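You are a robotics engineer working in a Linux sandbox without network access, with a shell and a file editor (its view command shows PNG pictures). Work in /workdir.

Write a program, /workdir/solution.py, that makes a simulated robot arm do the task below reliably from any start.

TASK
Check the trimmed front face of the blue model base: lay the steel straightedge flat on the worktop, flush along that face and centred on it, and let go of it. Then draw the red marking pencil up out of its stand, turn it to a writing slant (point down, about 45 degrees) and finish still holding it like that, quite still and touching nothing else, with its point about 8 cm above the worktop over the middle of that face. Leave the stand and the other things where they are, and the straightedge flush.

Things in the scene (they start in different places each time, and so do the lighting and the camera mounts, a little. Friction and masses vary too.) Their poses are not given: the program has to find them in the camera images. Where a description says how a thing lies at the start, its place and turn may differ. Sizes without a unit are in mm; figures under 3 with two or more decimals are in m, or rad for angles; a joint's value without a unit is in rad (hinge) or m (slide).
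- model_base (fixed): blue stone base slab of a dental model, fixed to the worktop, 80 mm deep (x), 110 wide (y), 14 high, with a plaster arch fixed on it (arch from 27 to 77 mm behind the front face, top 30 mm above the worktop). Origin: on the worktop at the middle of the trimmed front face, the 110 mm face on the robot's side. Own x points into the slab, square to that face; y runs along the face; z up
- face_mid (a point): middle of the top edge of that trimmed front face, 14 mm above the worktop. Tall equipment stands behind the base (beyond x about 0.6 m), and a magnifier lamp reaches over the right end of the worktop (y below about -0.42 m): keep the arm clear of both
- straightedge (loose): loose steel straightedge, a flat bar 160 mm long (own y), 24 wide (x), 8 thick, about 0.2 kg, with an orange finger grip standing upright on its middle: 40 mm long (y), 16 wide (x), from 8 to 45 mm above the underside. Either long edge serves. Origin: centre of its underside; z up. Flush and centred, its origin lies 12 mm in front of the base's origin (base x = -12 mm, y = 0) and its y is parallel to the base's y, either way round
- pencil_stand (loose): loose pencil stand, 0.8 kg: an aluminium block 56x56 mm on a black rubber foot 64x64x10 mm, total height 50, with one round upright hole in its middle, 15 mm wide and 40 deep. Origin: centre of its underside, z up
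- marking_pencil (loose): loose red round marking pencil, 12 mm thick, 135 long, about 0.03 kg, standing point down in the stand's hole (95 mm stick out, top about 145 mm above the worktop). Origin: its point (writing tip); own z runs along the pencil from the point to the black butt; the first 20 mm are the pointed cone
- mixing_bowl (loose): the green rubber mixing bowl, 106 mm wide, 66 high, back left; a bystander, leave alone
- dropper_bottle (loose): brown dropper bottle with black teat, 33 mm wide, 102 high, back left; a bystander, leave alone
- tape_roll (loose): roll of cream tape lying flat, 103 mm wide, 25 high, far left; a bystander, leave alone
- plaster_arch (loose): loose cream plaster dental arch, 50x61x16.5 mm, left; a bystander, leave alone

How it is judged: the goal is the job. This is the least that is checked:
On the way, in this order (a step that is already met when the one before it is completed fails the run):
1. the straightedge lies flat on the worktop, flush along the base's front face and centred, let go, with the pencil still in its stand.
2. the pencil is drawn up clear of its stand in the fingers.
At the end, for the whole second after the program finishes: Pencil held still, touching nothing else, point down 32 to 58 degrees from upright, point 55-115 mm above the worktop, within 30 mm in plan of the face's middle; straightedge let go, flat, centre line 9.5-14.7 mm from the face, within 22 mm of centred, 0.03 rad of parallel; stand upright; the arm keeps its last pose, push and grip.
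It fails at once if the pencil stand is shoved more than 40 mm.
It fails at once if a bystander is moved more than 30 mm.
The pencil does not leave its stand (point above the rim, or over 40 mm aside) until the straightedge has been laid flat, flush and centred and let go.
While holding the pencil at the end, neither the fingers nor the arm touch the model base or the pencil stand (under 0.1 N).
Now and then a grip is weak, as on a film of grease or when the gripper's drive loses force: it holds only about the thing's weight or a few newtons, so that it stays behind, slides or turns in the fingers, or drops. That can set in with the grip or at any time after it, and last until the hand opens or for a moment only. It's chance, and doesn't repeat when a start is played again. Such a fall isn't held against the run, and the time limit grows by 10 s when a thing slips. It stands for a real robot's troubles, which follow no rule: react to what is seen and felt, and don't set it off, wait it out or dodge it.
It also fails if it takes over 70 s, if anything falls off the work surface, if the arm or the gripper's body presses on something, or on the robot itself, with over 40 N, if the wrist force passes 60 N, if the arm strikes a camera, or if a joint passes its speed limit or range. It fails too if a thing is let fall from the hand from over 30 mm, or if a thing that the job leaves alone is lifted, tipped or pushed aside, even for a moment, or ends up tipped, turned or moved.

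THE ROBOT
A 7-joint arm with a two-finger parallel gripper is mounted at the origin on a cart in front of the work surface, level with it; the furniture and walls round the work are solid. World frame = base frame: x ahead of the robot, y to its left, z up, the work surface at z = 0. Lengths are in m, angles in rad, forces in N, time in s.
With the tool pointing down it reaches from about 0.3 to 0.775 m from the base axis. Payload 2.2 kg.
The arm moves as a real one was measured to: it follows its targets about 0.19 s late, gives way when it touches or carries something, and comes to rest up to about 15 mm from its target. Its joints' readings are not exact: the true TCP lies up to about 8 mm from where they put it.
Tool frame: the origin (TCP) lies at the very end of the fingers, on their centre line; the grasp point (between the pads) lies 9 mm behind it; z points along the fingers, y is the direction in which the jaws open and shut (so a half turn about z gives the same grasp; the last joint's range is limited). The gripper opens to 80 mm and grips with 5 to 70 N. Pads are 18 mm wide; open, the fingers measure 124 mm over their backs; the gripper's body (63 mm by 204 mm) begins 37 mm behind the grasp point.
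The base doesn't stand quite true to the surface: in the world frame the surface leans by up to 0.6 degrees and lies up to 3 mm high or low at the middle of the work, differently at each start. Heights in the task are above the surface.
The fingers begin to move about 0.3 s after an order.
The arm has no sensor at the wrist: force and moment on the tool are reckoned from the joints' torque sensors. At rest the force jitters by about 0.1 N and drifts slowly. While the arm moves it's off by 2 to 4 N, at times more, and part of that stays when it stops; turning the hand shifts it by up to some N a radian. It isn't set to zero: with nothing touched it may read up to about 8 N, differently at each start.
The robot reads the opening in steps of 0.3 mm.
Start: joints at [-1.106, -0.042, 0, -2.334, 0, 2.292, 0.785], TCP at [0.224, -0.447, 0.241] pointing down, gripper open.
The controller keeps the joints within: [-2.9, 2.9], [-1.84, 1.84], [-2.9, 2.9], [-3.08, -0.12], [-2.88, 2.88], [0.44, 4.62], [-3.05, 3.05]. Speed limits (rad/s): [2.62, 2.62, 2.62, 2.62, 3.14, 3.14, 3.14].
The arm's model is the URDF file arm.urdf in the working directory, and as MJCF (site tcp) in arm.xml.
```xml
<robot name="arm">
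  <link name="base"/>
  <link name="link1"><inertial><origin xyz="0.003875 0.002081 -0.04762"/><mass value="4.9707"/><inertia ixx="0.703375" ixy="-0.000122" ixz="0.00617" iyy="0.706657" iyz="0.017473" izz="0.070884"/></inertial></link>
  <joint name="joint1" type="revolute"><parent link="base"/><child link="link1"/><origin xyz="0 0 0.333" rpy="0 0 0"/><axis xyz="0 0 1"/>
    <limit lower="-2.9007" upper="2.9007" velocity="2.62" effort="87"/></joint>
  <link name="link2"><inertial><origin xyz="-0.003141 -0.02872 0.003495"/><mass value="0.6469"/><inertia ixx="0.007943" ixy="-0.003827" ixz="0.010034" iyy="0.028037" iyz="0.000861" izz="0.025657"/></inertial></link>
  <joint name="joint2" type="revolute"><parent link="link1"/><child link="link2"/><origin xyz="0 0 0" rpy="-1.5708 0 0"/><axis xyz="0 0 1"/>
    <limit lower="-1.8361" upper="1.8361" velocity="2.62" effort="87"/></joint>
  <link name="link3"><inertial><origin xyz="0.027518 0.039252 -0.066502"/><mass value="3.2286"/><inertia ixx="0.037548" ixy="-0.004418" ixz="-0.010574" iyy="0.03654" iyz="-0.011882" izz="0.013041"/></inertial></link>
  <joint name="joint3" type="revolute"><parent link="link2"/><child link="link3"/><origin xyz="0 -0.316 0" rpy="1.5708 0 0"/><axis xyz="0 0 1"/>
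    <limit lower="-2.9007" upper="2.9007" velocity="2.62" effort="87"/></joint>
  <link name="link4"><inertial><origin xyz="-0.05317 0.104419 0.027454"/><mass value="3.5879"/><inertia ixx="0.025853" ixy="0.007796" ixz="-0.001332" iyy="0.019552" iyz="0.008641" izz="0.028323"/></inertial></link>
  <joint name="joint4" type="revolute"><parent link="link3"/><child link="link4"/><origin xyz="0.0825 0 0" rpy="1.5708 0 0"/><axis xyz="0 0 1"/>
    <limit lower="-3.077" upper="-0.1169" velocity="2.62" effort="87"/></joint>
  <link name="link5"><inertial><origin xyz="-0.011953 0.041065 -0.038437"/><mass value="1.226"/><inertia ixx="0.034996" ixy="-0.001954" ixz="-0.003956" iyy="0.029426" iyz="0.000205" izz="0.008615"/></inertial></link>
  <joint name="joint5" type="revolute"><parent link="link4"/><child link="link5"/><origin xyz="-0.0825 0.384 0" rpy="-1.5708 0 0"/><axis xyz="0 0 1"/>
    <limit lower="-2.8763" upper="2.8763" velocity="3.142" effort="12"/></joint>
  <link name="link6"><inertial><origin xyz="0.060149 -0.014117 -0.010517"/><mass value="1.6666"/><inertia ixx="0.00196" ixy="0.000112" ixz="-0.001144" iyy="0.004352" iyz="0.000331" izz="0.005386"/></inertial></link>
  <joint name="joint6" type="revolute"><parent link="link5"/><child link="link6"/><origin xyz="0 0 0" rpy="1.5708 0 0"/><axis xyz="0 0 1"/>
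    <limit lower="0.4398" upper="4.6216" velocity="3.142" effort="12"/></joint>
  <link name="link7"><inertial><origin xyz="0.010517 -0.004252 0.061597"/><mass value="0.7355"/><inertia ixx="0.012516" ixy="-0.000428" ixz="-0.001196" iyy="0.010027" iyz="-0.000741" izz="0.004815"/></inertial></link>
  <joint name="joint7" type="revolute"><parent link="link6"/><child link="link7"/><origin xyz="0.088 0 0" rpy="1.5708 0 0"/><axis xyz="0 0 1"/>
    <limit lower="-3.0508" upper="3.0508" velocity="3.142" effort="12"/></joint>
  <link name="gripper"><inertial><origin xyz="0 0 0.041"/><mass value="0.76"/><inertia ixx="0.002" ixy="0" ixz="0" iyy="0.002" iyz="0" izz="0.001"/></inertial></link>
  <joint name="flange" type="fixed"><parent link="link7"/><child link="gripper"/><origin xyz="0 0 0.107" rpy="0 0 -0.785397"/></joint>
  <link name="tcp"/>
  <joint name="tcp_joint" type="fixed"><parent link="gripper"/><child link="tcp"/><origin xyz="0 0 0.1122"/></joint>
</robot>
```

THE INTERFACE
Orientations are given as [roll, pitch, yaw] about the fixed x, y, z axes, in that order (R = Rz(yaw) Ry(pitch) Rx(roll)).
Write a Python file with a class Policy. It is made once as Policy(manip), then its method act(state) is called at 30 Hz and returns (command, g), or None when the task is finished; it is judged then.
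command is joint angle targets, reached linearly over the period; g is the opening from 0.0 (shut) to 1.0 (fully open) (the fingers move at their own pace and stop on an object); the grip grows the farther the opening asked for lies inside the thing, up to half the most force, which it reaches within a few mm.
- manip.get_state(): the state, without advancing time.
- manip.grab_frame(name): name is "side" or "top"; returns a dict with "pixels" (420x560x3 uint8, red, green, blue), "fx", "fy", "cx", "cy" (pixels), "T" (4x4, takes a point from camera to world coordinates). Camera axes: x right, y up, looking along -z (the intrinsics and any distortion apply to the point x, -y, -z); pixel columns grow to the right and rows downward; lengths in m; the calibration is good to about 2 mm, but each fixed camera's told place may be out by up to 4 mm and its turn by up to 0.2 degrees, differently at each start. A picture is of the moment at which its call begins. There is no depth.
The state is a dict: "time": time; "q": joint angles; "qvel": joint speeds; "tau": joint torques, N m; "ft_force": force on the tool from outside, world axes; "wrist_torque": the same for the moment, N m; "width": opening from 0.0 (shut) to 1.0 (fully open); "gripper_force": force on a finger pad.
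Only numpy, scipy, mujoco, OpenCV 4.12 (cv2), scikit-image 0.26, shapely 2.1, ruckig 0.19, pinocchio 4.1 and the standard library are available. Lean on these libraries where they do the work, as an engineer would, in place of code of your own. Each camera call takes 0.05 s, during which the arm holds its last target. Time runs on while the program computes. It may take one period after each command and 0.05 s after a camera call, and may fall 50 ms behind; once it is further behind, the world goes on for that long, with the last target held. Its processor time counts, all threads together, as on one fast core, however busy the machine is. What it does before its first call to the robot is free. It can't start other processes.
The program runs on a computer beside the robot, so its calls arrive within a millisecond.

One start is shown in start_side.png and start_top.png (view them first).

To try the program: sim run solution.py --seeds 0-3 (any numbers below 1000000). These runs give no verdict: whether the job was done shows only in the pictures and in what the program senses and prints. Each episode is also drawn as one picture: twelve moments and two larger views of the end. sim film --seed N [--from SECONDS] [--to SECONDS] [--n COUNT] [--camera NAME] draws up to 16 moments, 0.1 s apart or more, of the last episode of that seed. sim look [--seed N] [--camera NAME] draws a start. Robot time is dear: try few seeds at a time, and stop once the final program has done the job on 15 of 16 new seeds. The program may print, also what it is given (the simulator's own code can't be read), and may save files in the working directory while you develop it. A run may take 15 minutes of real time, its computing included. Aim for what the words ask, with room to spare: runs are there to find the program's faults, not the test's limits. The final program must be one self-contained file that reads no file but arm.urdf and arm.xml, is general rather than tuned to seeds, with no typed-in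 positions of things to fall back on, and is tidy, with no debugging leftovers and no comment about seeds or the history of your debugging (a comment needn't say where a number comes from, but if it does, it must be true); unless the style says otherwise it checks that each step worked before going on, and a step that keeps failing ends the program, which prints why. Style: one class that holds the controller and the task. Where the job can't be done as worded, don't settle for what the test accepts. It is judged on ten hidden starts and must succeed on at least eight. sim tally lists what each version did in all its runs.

View /workdir/start_side.png

View /workdir/start_top.png

```bash
cd /workdir; ls -la; cat arm.xml; sim --help; nproc
```

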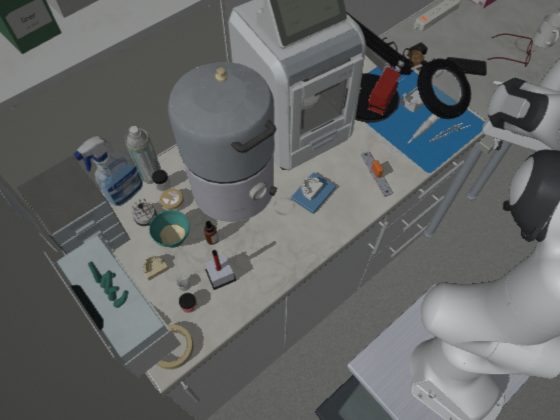

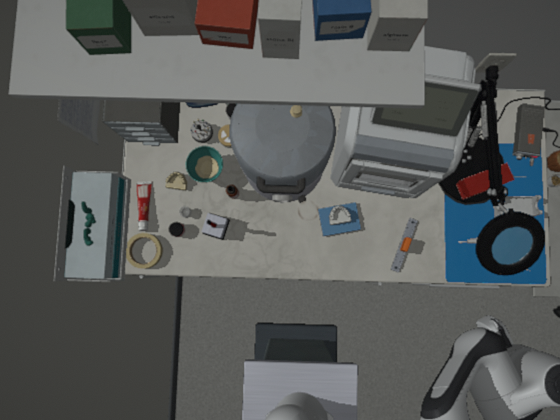

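```text
total 584
drwxr-xr-x  3 agent agent   4096 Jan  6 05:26 .
drwxr-xr-x 23 root  root    4096 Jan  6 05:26 ..
-rw-r--r--  1 agent agent   3568 Jan  1  1970 arm.urdf
-rw-r--r--  1 agent agent   2539 Jan  1  1970 arm.xml
drwxr-xr-x  2 agent agent   4096 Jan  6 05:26 pics
-rw-r--r--  1 agent agent 302965 Jan  1  1970 start_side.png
-rw-r--r--  1 agent agent 272581 Jan  1  1970 start_top.png
<mujoco model="arm">
  <compiler angle="radian" eulerseq="XYZ"/>
  <worldbody>
    <body name="link1" pos="0 0 0.333" euler="0 0 0">
      <joint name="joint1" axis="0 0 1" range="-2.9007 2.9007" armature="0.254"/>
      <inertial pos="0.003875 0.002081 -0.04762" mass="4.9707" fullinertia="0.703375 0.706657 0.070884 -0.000122 0.00617 0.017473"/>
      <body name="link2" pos="0 0 0" euler="-1.5708 0 0">
        <joint name="joint2" axis="0 0 1" range="-1.8361 1.8361" armature="0.169"/>
        <inertial pos="-0.003141 -0.02872 0.003495" mass="0.6469" fullinertia="0.007943 0.028037 0.025657 -0.003827 0.010034 0.000861"/>
        <body name="link3" pos="0 -0.316 0" euler="1.5708 0 0">
          <joint name="joint3" axis="0 0 1" range="-2.9007 2.9007" armature="0.118"/>
          <inertial pos="0.027518 0.039252 -0.066502" mass="3.2286" fullinertia="0.037548 0.03654 0.013041 -0.004418 -0.010574 -0.011882"/>
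          <body name="link4" pos="0.0825 0 0" euler="1.5708 0 0">
            <joint name="joint4" axis="0 0 1" range="-3.077 -0.1169" armature="0.106"/>
            <inertial pos="-0.05317 0.104419 0.027454" mass="3.5879" fullinertia="0.025853 0.019552 0.028323 0.007796 -0.001332 0.008641"/>
            <body name="link5" pos="-0.0825 0.384 0" euler="-1.5708 0 0">
              <joint name="joint5" axis="0 0 1" range="-2.8763 2.8763" armature="0.0643"/>
              <inertial pos="-0.011953 0.041065 -0.038437" mass="1.226" fullinertia="0.034996 0.029426 0.008615 -0.001954 -0.003956 0.000205"/>
              <body name="link6" pos="0 0 0" euler="1.5708 0 0">
                <joint name="joint6" axis="0 0 1" range="0.4398 4.6216" armature="0.0464"/>
                <inertial pos="0.060149 -0.014117 -0.010517" mass="1.6666" fullinertia="0.00196 0.004352 0.005386 0.000112 -0.001144 0.000331"/>
                <body name="link7" pos="0.088 0 0" euler="1.5708 0 0">
                  <joint name="joint7" axis="0 0 1" range="-3.0508 3.0508" armature="0.0324"/>
                  <inertial pos="0.010517 -0.004252 0.061597" mass="0.7355" fullinertia="0.012516 0.010027 0.004815 -0.000428 -0.001196 -0.000741"/>
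                  <body name="gripper" pos="0 0 0.107" euler="0 0 -0.785397">
                    <inertial pos="0 0 0.041" mass="0.76" diaginertia="0.002 0.002 0.001"/>
                    <site name="tcp" pos="0 0 0.1122"/>
                  </body>
                </body>
              </body>
            </body>
          </body>
        </body>
      </body>
    </body>
  </worldbody>
</mujoco>usage: sim [-h] {run,look,film,tally} ...

positional arguments:
  {run,look,film,tally}

options:
  -h, --help            show this help message and exit
4
```

```bash
cd /workdir; for c in run look film tally; do sim $c --help; done; ls pics
cat > grab.py <<'E'
import numpy as np, pickle, time, os
class Policy:
    def __init__(s, m):
        s.m=m
    def act(s, st):
        d={n:[s.m.grab_frame(n) for _ in range(3)] for n in ('side','top')}
        d['st']=st
        os.makedirs('data',exist_ok=True)
        k=len(os.listdir('data'))
        pickle.dump(d,open('data/g%d_%d.pkl'%(k,int(abs(d['top'][0]['T'][0,3])*1e6)),'wb'))
        print(st)
        for n in ('side','top'):
            print({k:v for k,v in d[n][0].items() if k!='pixels'})
        return None
E
sim run grab.py --seeds 0-1; ls data pics
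```

```text
usage: sim run [-h] [--seeds SEEDS] [--film] program

positional arguments:
  program

options:
  -h, --help     show this help message and exit
  --seeds SEEDS
  --film
usage: sim look [-h] [--seed SEED] [--camera CAMERA]

options:
  -h, --help       show this help message and exit
  --seed SEED
  --camera CAMERA
usage: sim film [-h] [--seed SEED] [--from START] [--to STOP] [--n N]
                [--camera CAMERA]

options:
  -h, --help       show this help message and exit
  --seed SEED
  --from START
  --to STOP
  --n N
  --camera CAMERA
usage: sim tally [-h] [program]

positional arguments:
  program

options:
  -h, --help  show this help message and exit
seed 0: ran (1.6 s)
  peaks (forces smoothed over 0.04 s; joint_speed as a share of its limit): {'wrist_N': 0.05, 'joint_speed': 0.0}
  printed:
    {'time': 0.0, 'q': array([-1.10610167e+00, -4.13890485e-02,  1.03686813e-04, -2.33586511e+00,
           -1.55944114e-06,  2.29241997e+00,  7.85403607e-01]), 'qvel': array([-1.18898031e-03, -7.39495483e-04, -8.95932946e-04,  5.73747127e-05,
            9.59407569e-04,  2.19456347e-03,  2.09907443e-04]), 'tau': array([ -1.44778157, -28.68935022,  -1.41708343,  23.09481241,
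             0.26843996,   3.01665855,   0.1517012 ]), 'ft_force': array([ 1.75128871,  2.12155807, -3.47422722]), 'wrist_torque': array([ 0.32043135, -0.1334258 ,  0.0789201 ]), 'gripper_force': 0.0, 'width': 1.0000496894409936}
    {'fx': 481.572010711876, 'fy': 481.572010711876, 'cx': 277.2878288284782, 'cy': 212.5263146842074, 'T': array([[-0.6240452 ,  0.66884205, -0.40400235,  0.02118918],
           [-0.78127771, -0.54278226,  0.30820862,  0.44315234],
           [-0.01314243,  0.50797414,  0.86127205,  1.18531971],
           [ 0.        ,  0.        ,  0.        ,  1.        ]])}
    {'fx': 498.67533806430606, 'fy': 498.67533806430606, 'cx': 283.8790594486518, 'cy': 208.85221935039198, 'T': array([[ 0.00408036,  0.99385209, -0.11064077,  0.4205222 ],
           [-0.99998515,  0.00365568, -0.00404098,  0.05970413],
           [-0.00361167,  0.11065562,  0.99385225,  1.42851828],
           [ 0.        ,  0.        ,  0.        ,  1.        ]])}
seed 1: ran (1.6 s)
  peaks (forces smoothed over 0.04 s; joint_speed as a share of its limit): {'wrist_N': 0.06, 'joint_speed': 0.0}
  printed:
    {'time': 0.0, 'q': array([-1.10609946e+00, -4.13907513e-02,  1.00424285e-04, -2.33587023e+00,
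           -1.42345619e-06,  2.29242641e+00,  7.85399051e-01]), 'qvel': array([-0.00097452,  0.00067235,  0.00120746,  0.00107915,  0.00062989,
            0.0008214 ,  0.00043481]), 'tau': array([ 8.74901177e-01, -2.72492645e+01,  9.20223972e-01,  2.07030256e+01,
            5.19400407e-01,  2.18647090e+00,  2.57111529e-02]), 'ft_force': array([-0.02786665, -2.90979683, -0.91981546]), 'wrist_torque': array([-0.00018834,  0.00725003, -0.04096304]), 'gripper_force': 0.0, 'width': 1.0000496894409936}
    {'fx': 481.572010711876, 'fy': 481.572010711876, 'cx': 277.2878288284782, 'cy': 212.5263146842074, 'T': array([[-0.64276869,  0.66795727, -0.37507532,  0.0484957 ],
           [-0.76605726, -0.55906951,  0.31717117,  0.45560358],
           [ 0.00216361,  0.49119687,  0.8710459 ,  1.20726592],
           [ 0.        ,  0.        ,  0.        ,  1.        ]])}
    {'fx': 498.67533806430606, 'fy': 498.67533806430606, 'cx': 283.8790594486518, 'cy': 208.85221935039198, 'T': array([[-0.01927182,  0.99667103, -0.07921774,  0.43431041],
           [-0.99979385, -0.01870435,  0.00789927,  0.05698894],
           [ 0.00639126,  0.07935365,  0.99682604,  1.42384057],
           [ 0.        ,  0.        ,  0.        ,  1.        ]])}
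2 run
data:
g0_420522.pkl
g1_434310.pkl

pics:
```

```bash
cd /workdir; sim run grab.py --seeds 2-11 | grep seed; sim look --seed 0; ls -t data pics
cat > view.py <<'E'
import pickle,glob,cv2,numpy as np,sys
fs=sorted(glob.glob('data/g*'),key=lambda f:int(f.split('/g')[1].split('_')[0]))
def load(i): return pickle.load(open(fs[i],'rb'))
def proj(f,P):
    T=f['T'];c=(np.asarray(P)-T[:3,3])@T[:3,:3]
    return np.stack([f['cx']+f['fx']*c[...,0]/-c[...,2],f['cy']+f['fy']*-c[...,1]/-c[...,2]],-1)
def rect(f,z=0,res=.001):
    xs=np.arange(.75,.3,-res);ys=np.arange(.5,-.5,-res)
    X,Y=np.meshgrid(xs,ys,indexing='ij');uv=proj(f,np.stack([X,Y,X*0+z],-1)).astype('f4')
    return cv2.remap(f['pixels'],uv[...,0],uv[...,1],cv2.INTER_CUBIC)
if __name__=='__main__':
    d=load(0)
    print(np.std(d['top'][0]['pixels'].astype(float)-d['top'][1]['pixels']))
    a=cv2.resize(d['top'][0]['pixels'][170:290,170:450],None,fx=5,fy=5,interpolation=cv2.INTER_NEAREST)
    b=cv2.resize(d['side'][0]['pixels'][130:320,150:430],None,fx=5,fy=5,interpolation=cv2.INTER_NEAREST)
    cv2.imwrite('z.png',np.vstack([a,b])[...,::-1])
    ims=[cv2.resize(rect(load(i)['top'][0]),None,fx=.6,fy=.6) for i in range(12)]
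    cv2.imwrite('all.png',np.vstack([np.hstack(ims[i:i+3]) for i in range(0,12,3)])[...,::-1])
    ims=[load(i)['side'][0]['pixels'][80:380,100:500] for i in range(12)]
    cv2.imwrite('alls.png',np.vstack([np.hstack(ims[i:i+4]) for i in range(0,12,4)])[...,::-1])
E
python3 view.py
```

View /workdir/z.png

View /workdir/all.png

View /workdir/alls.png

```text
seed 2: ran (1.6 s)
seed 3: ran (1.6 s)
seed 4: ran (1.6 s)
seed 5: ran (1.6 s)
seed 6: ran (1.6 s)
seed 7: ran (1.6 s)
seed 8: ran (1.6 s)
seed 9: ran (1.6 s)
seed 10: ran (1.6 s)
seed 11: ran (1.6 s)
picture: /workdir/pics/look_1.png
pics:
look_1.png

data:
g11_394585.pkl
g10_420441.pkl
g9_402021.pkl
g8_404151.pkl
g7_417695.pkl
g6_417102.pkl
g5_398366.pkl
g4_432656.pkl
g3_404493.pkl
g2_408202.pkl
g1_434310.pkl
g0_420522.pkl
0.925347667330153
```

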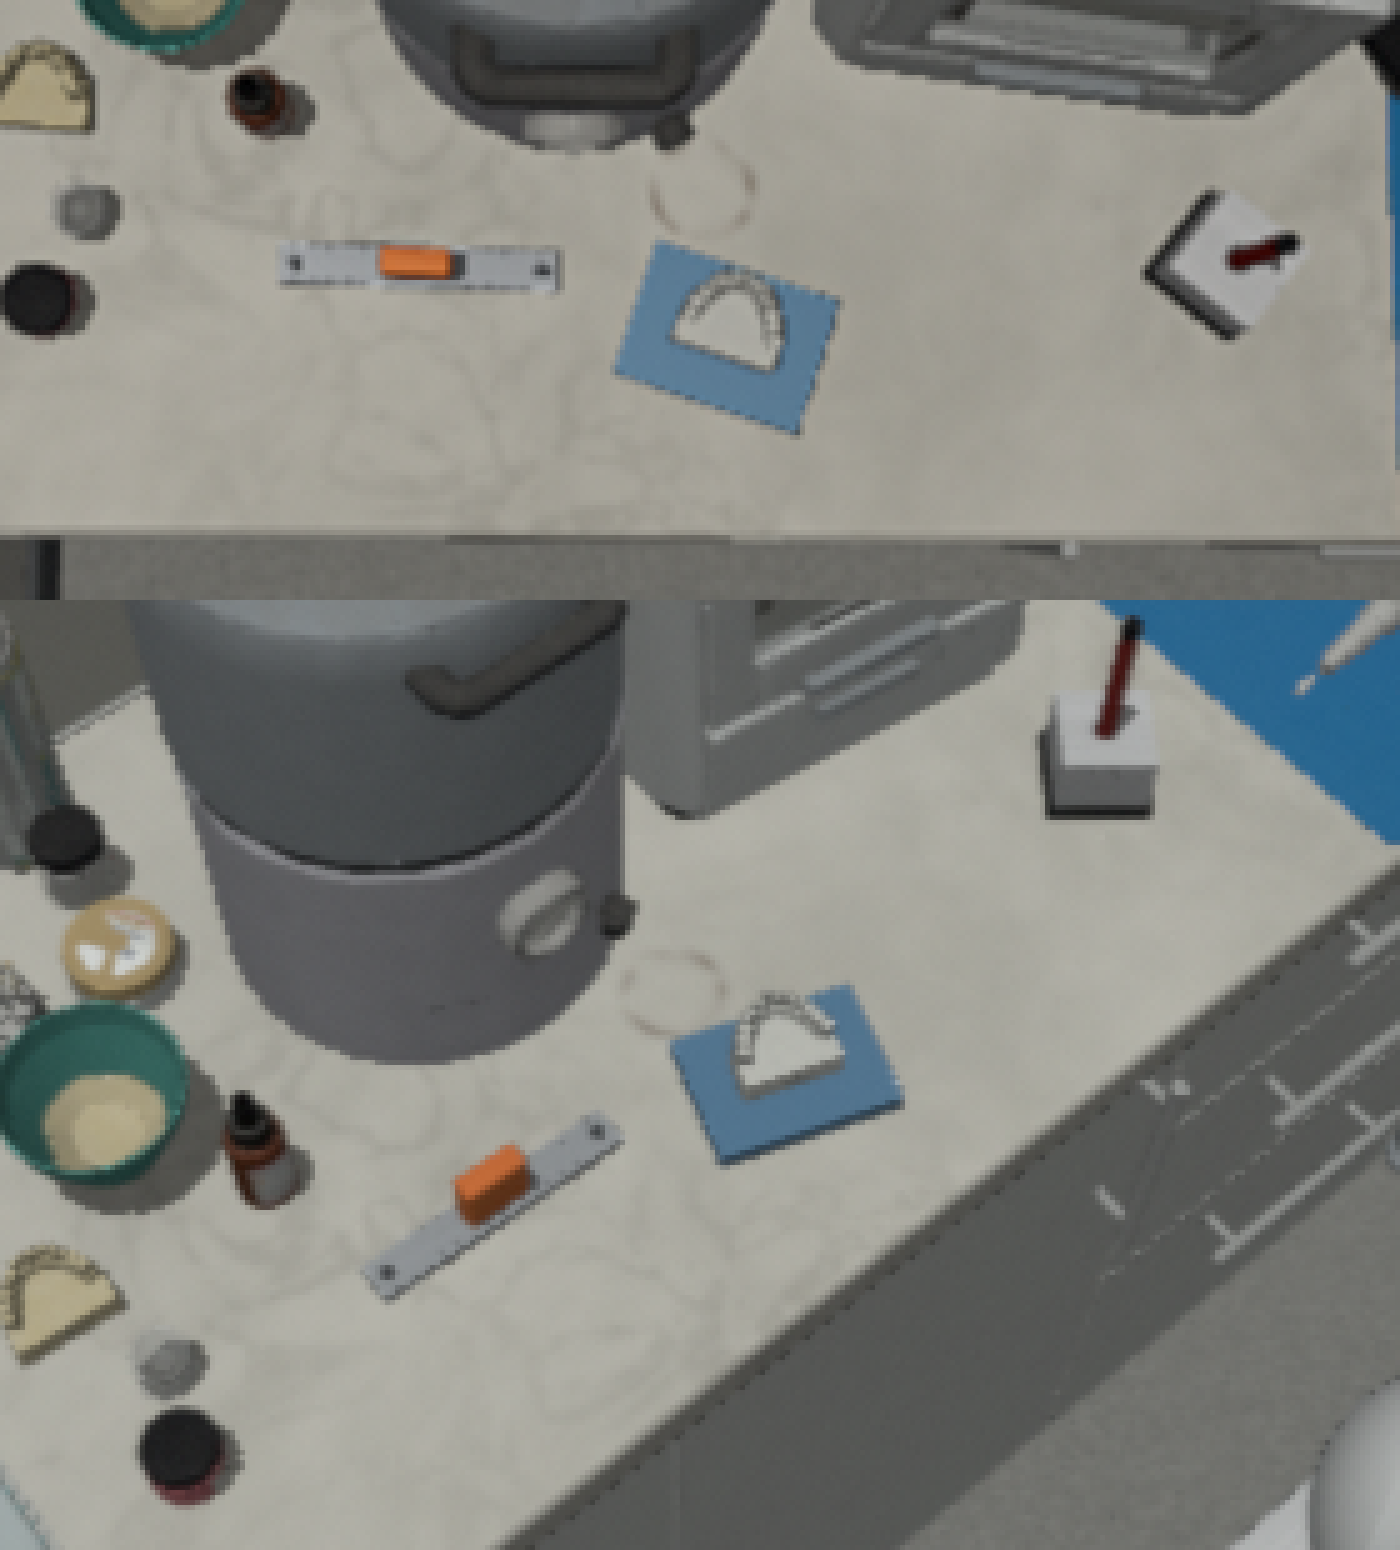

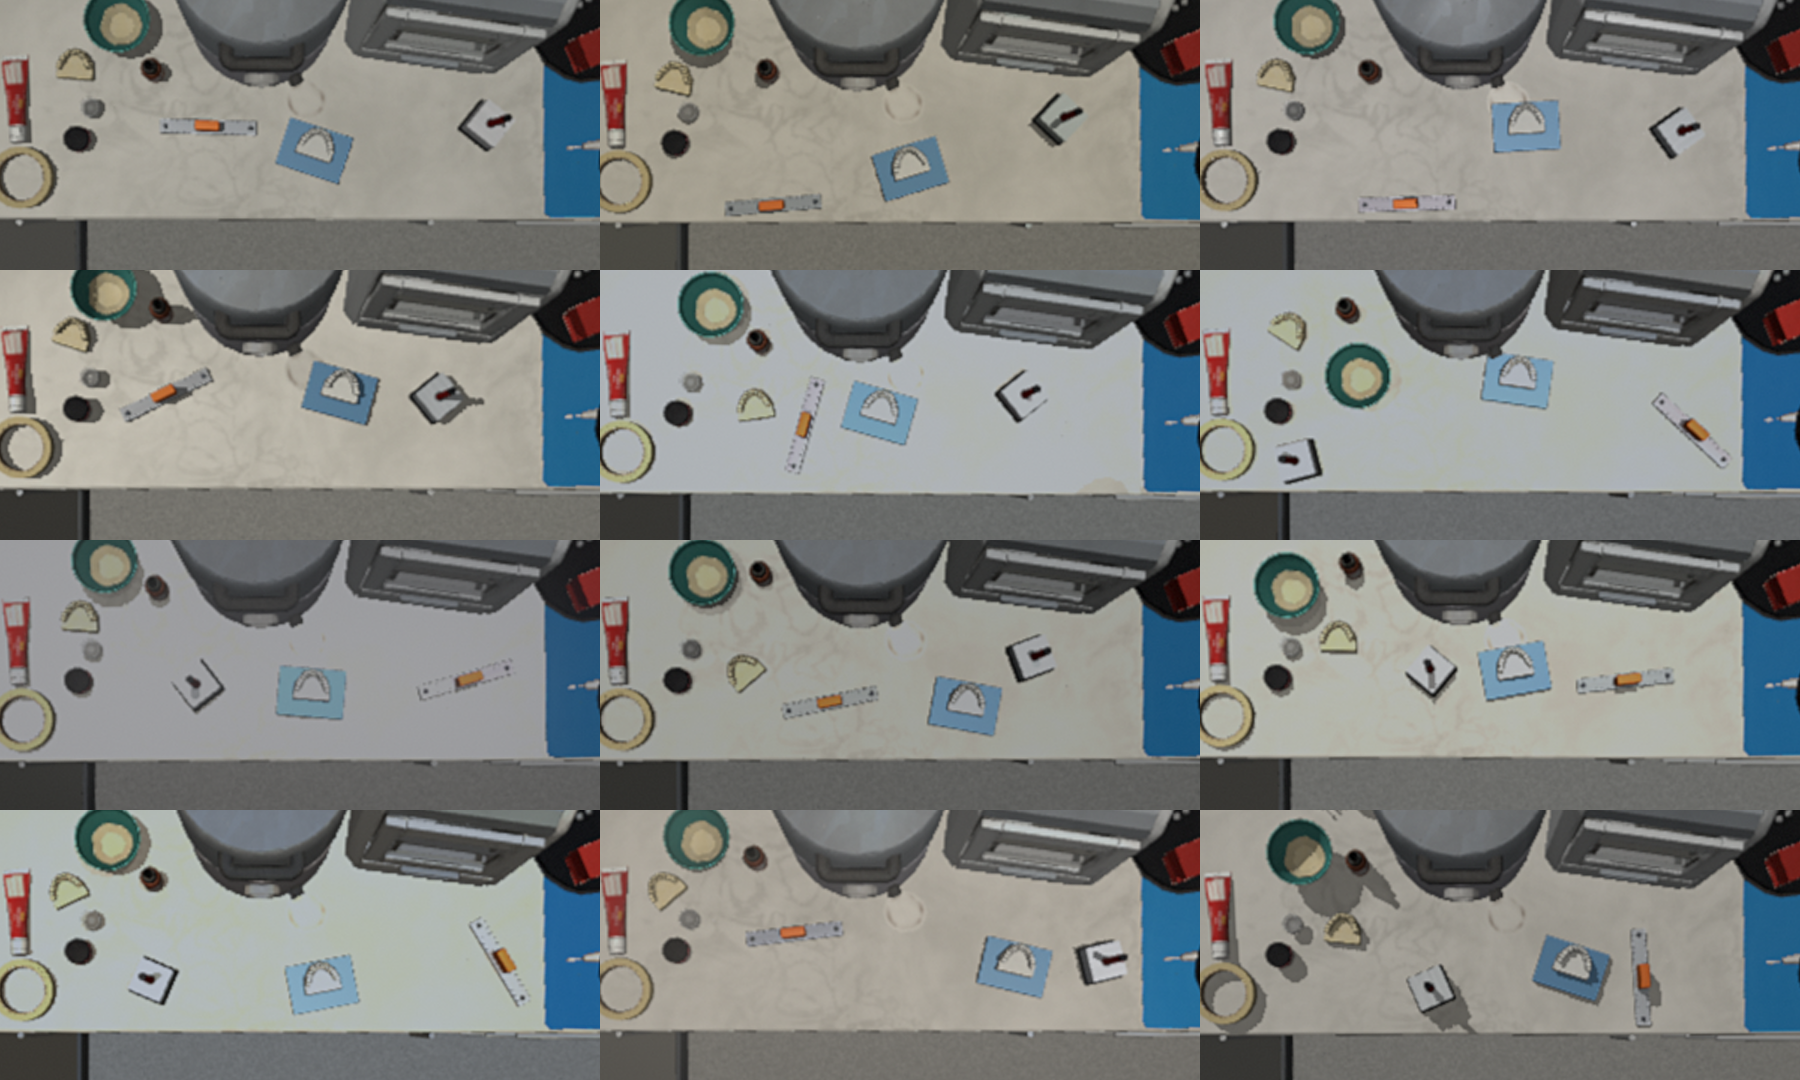

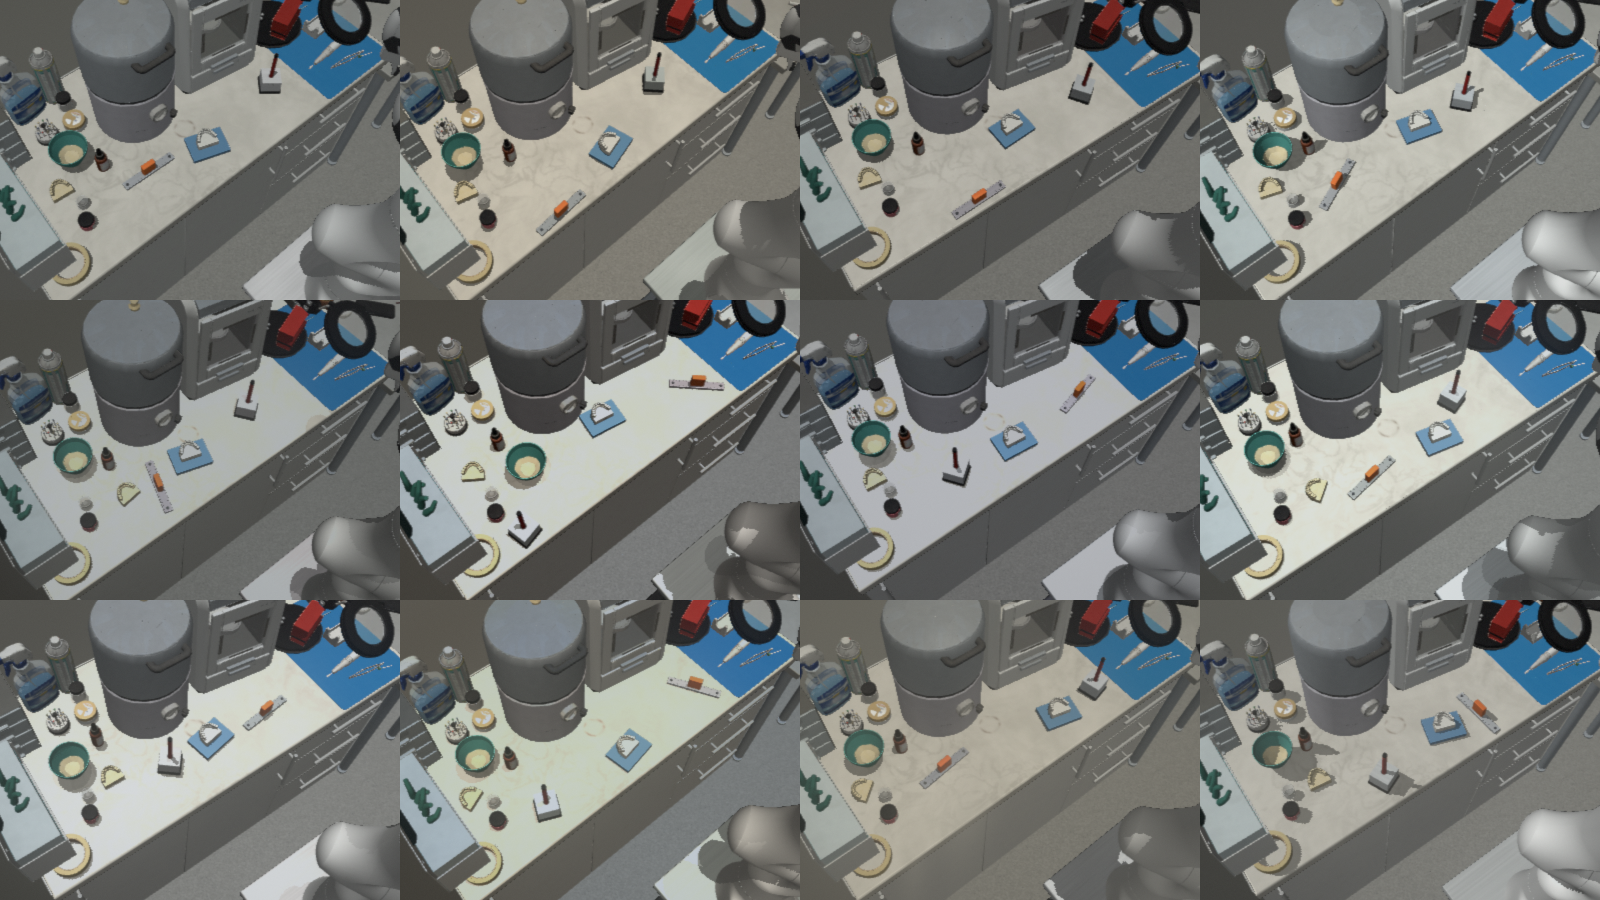

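```bash
cd /workdir; cat > v2.py <<'E'
from view import *
d=load(0)
def grid(im,x0,y0,s):
    im=cv2.resize(im,None,fx=s,fy=s,interpolation=cv2.INTER_CUBIC); im=np.clip(im*1.4,0,255).astype('u1')
    for u in range(0,im.shape[1]//s,20):
        cv2.line(im,(u*s,0),(u*s,8),(255,255,0)); cv2.putText(im,str(u+x0),(u*s,20),0,.4,(255,255,0))
    for v in range(0,im.shape[0]//s,20):
        cv2.line(im,(0,v*s),(8,v*s),(255,255,0)); cv2.putText(im,str(v+y0),(10,v*s+4),0,.4,(255,255,0))
    return im
a=grid(d['top'][0]['pixels'][80:300,200:560],200,80,4)
b=grid(d['side'][0]['pixels'][0:240,160:520],160,0,4)
cv2.imwrite('z.png',np.vstack([a,b])[...,::-1])
E
python3 v2.py
```

View /workdir/z.png

View /workdir/pics/look_1.png

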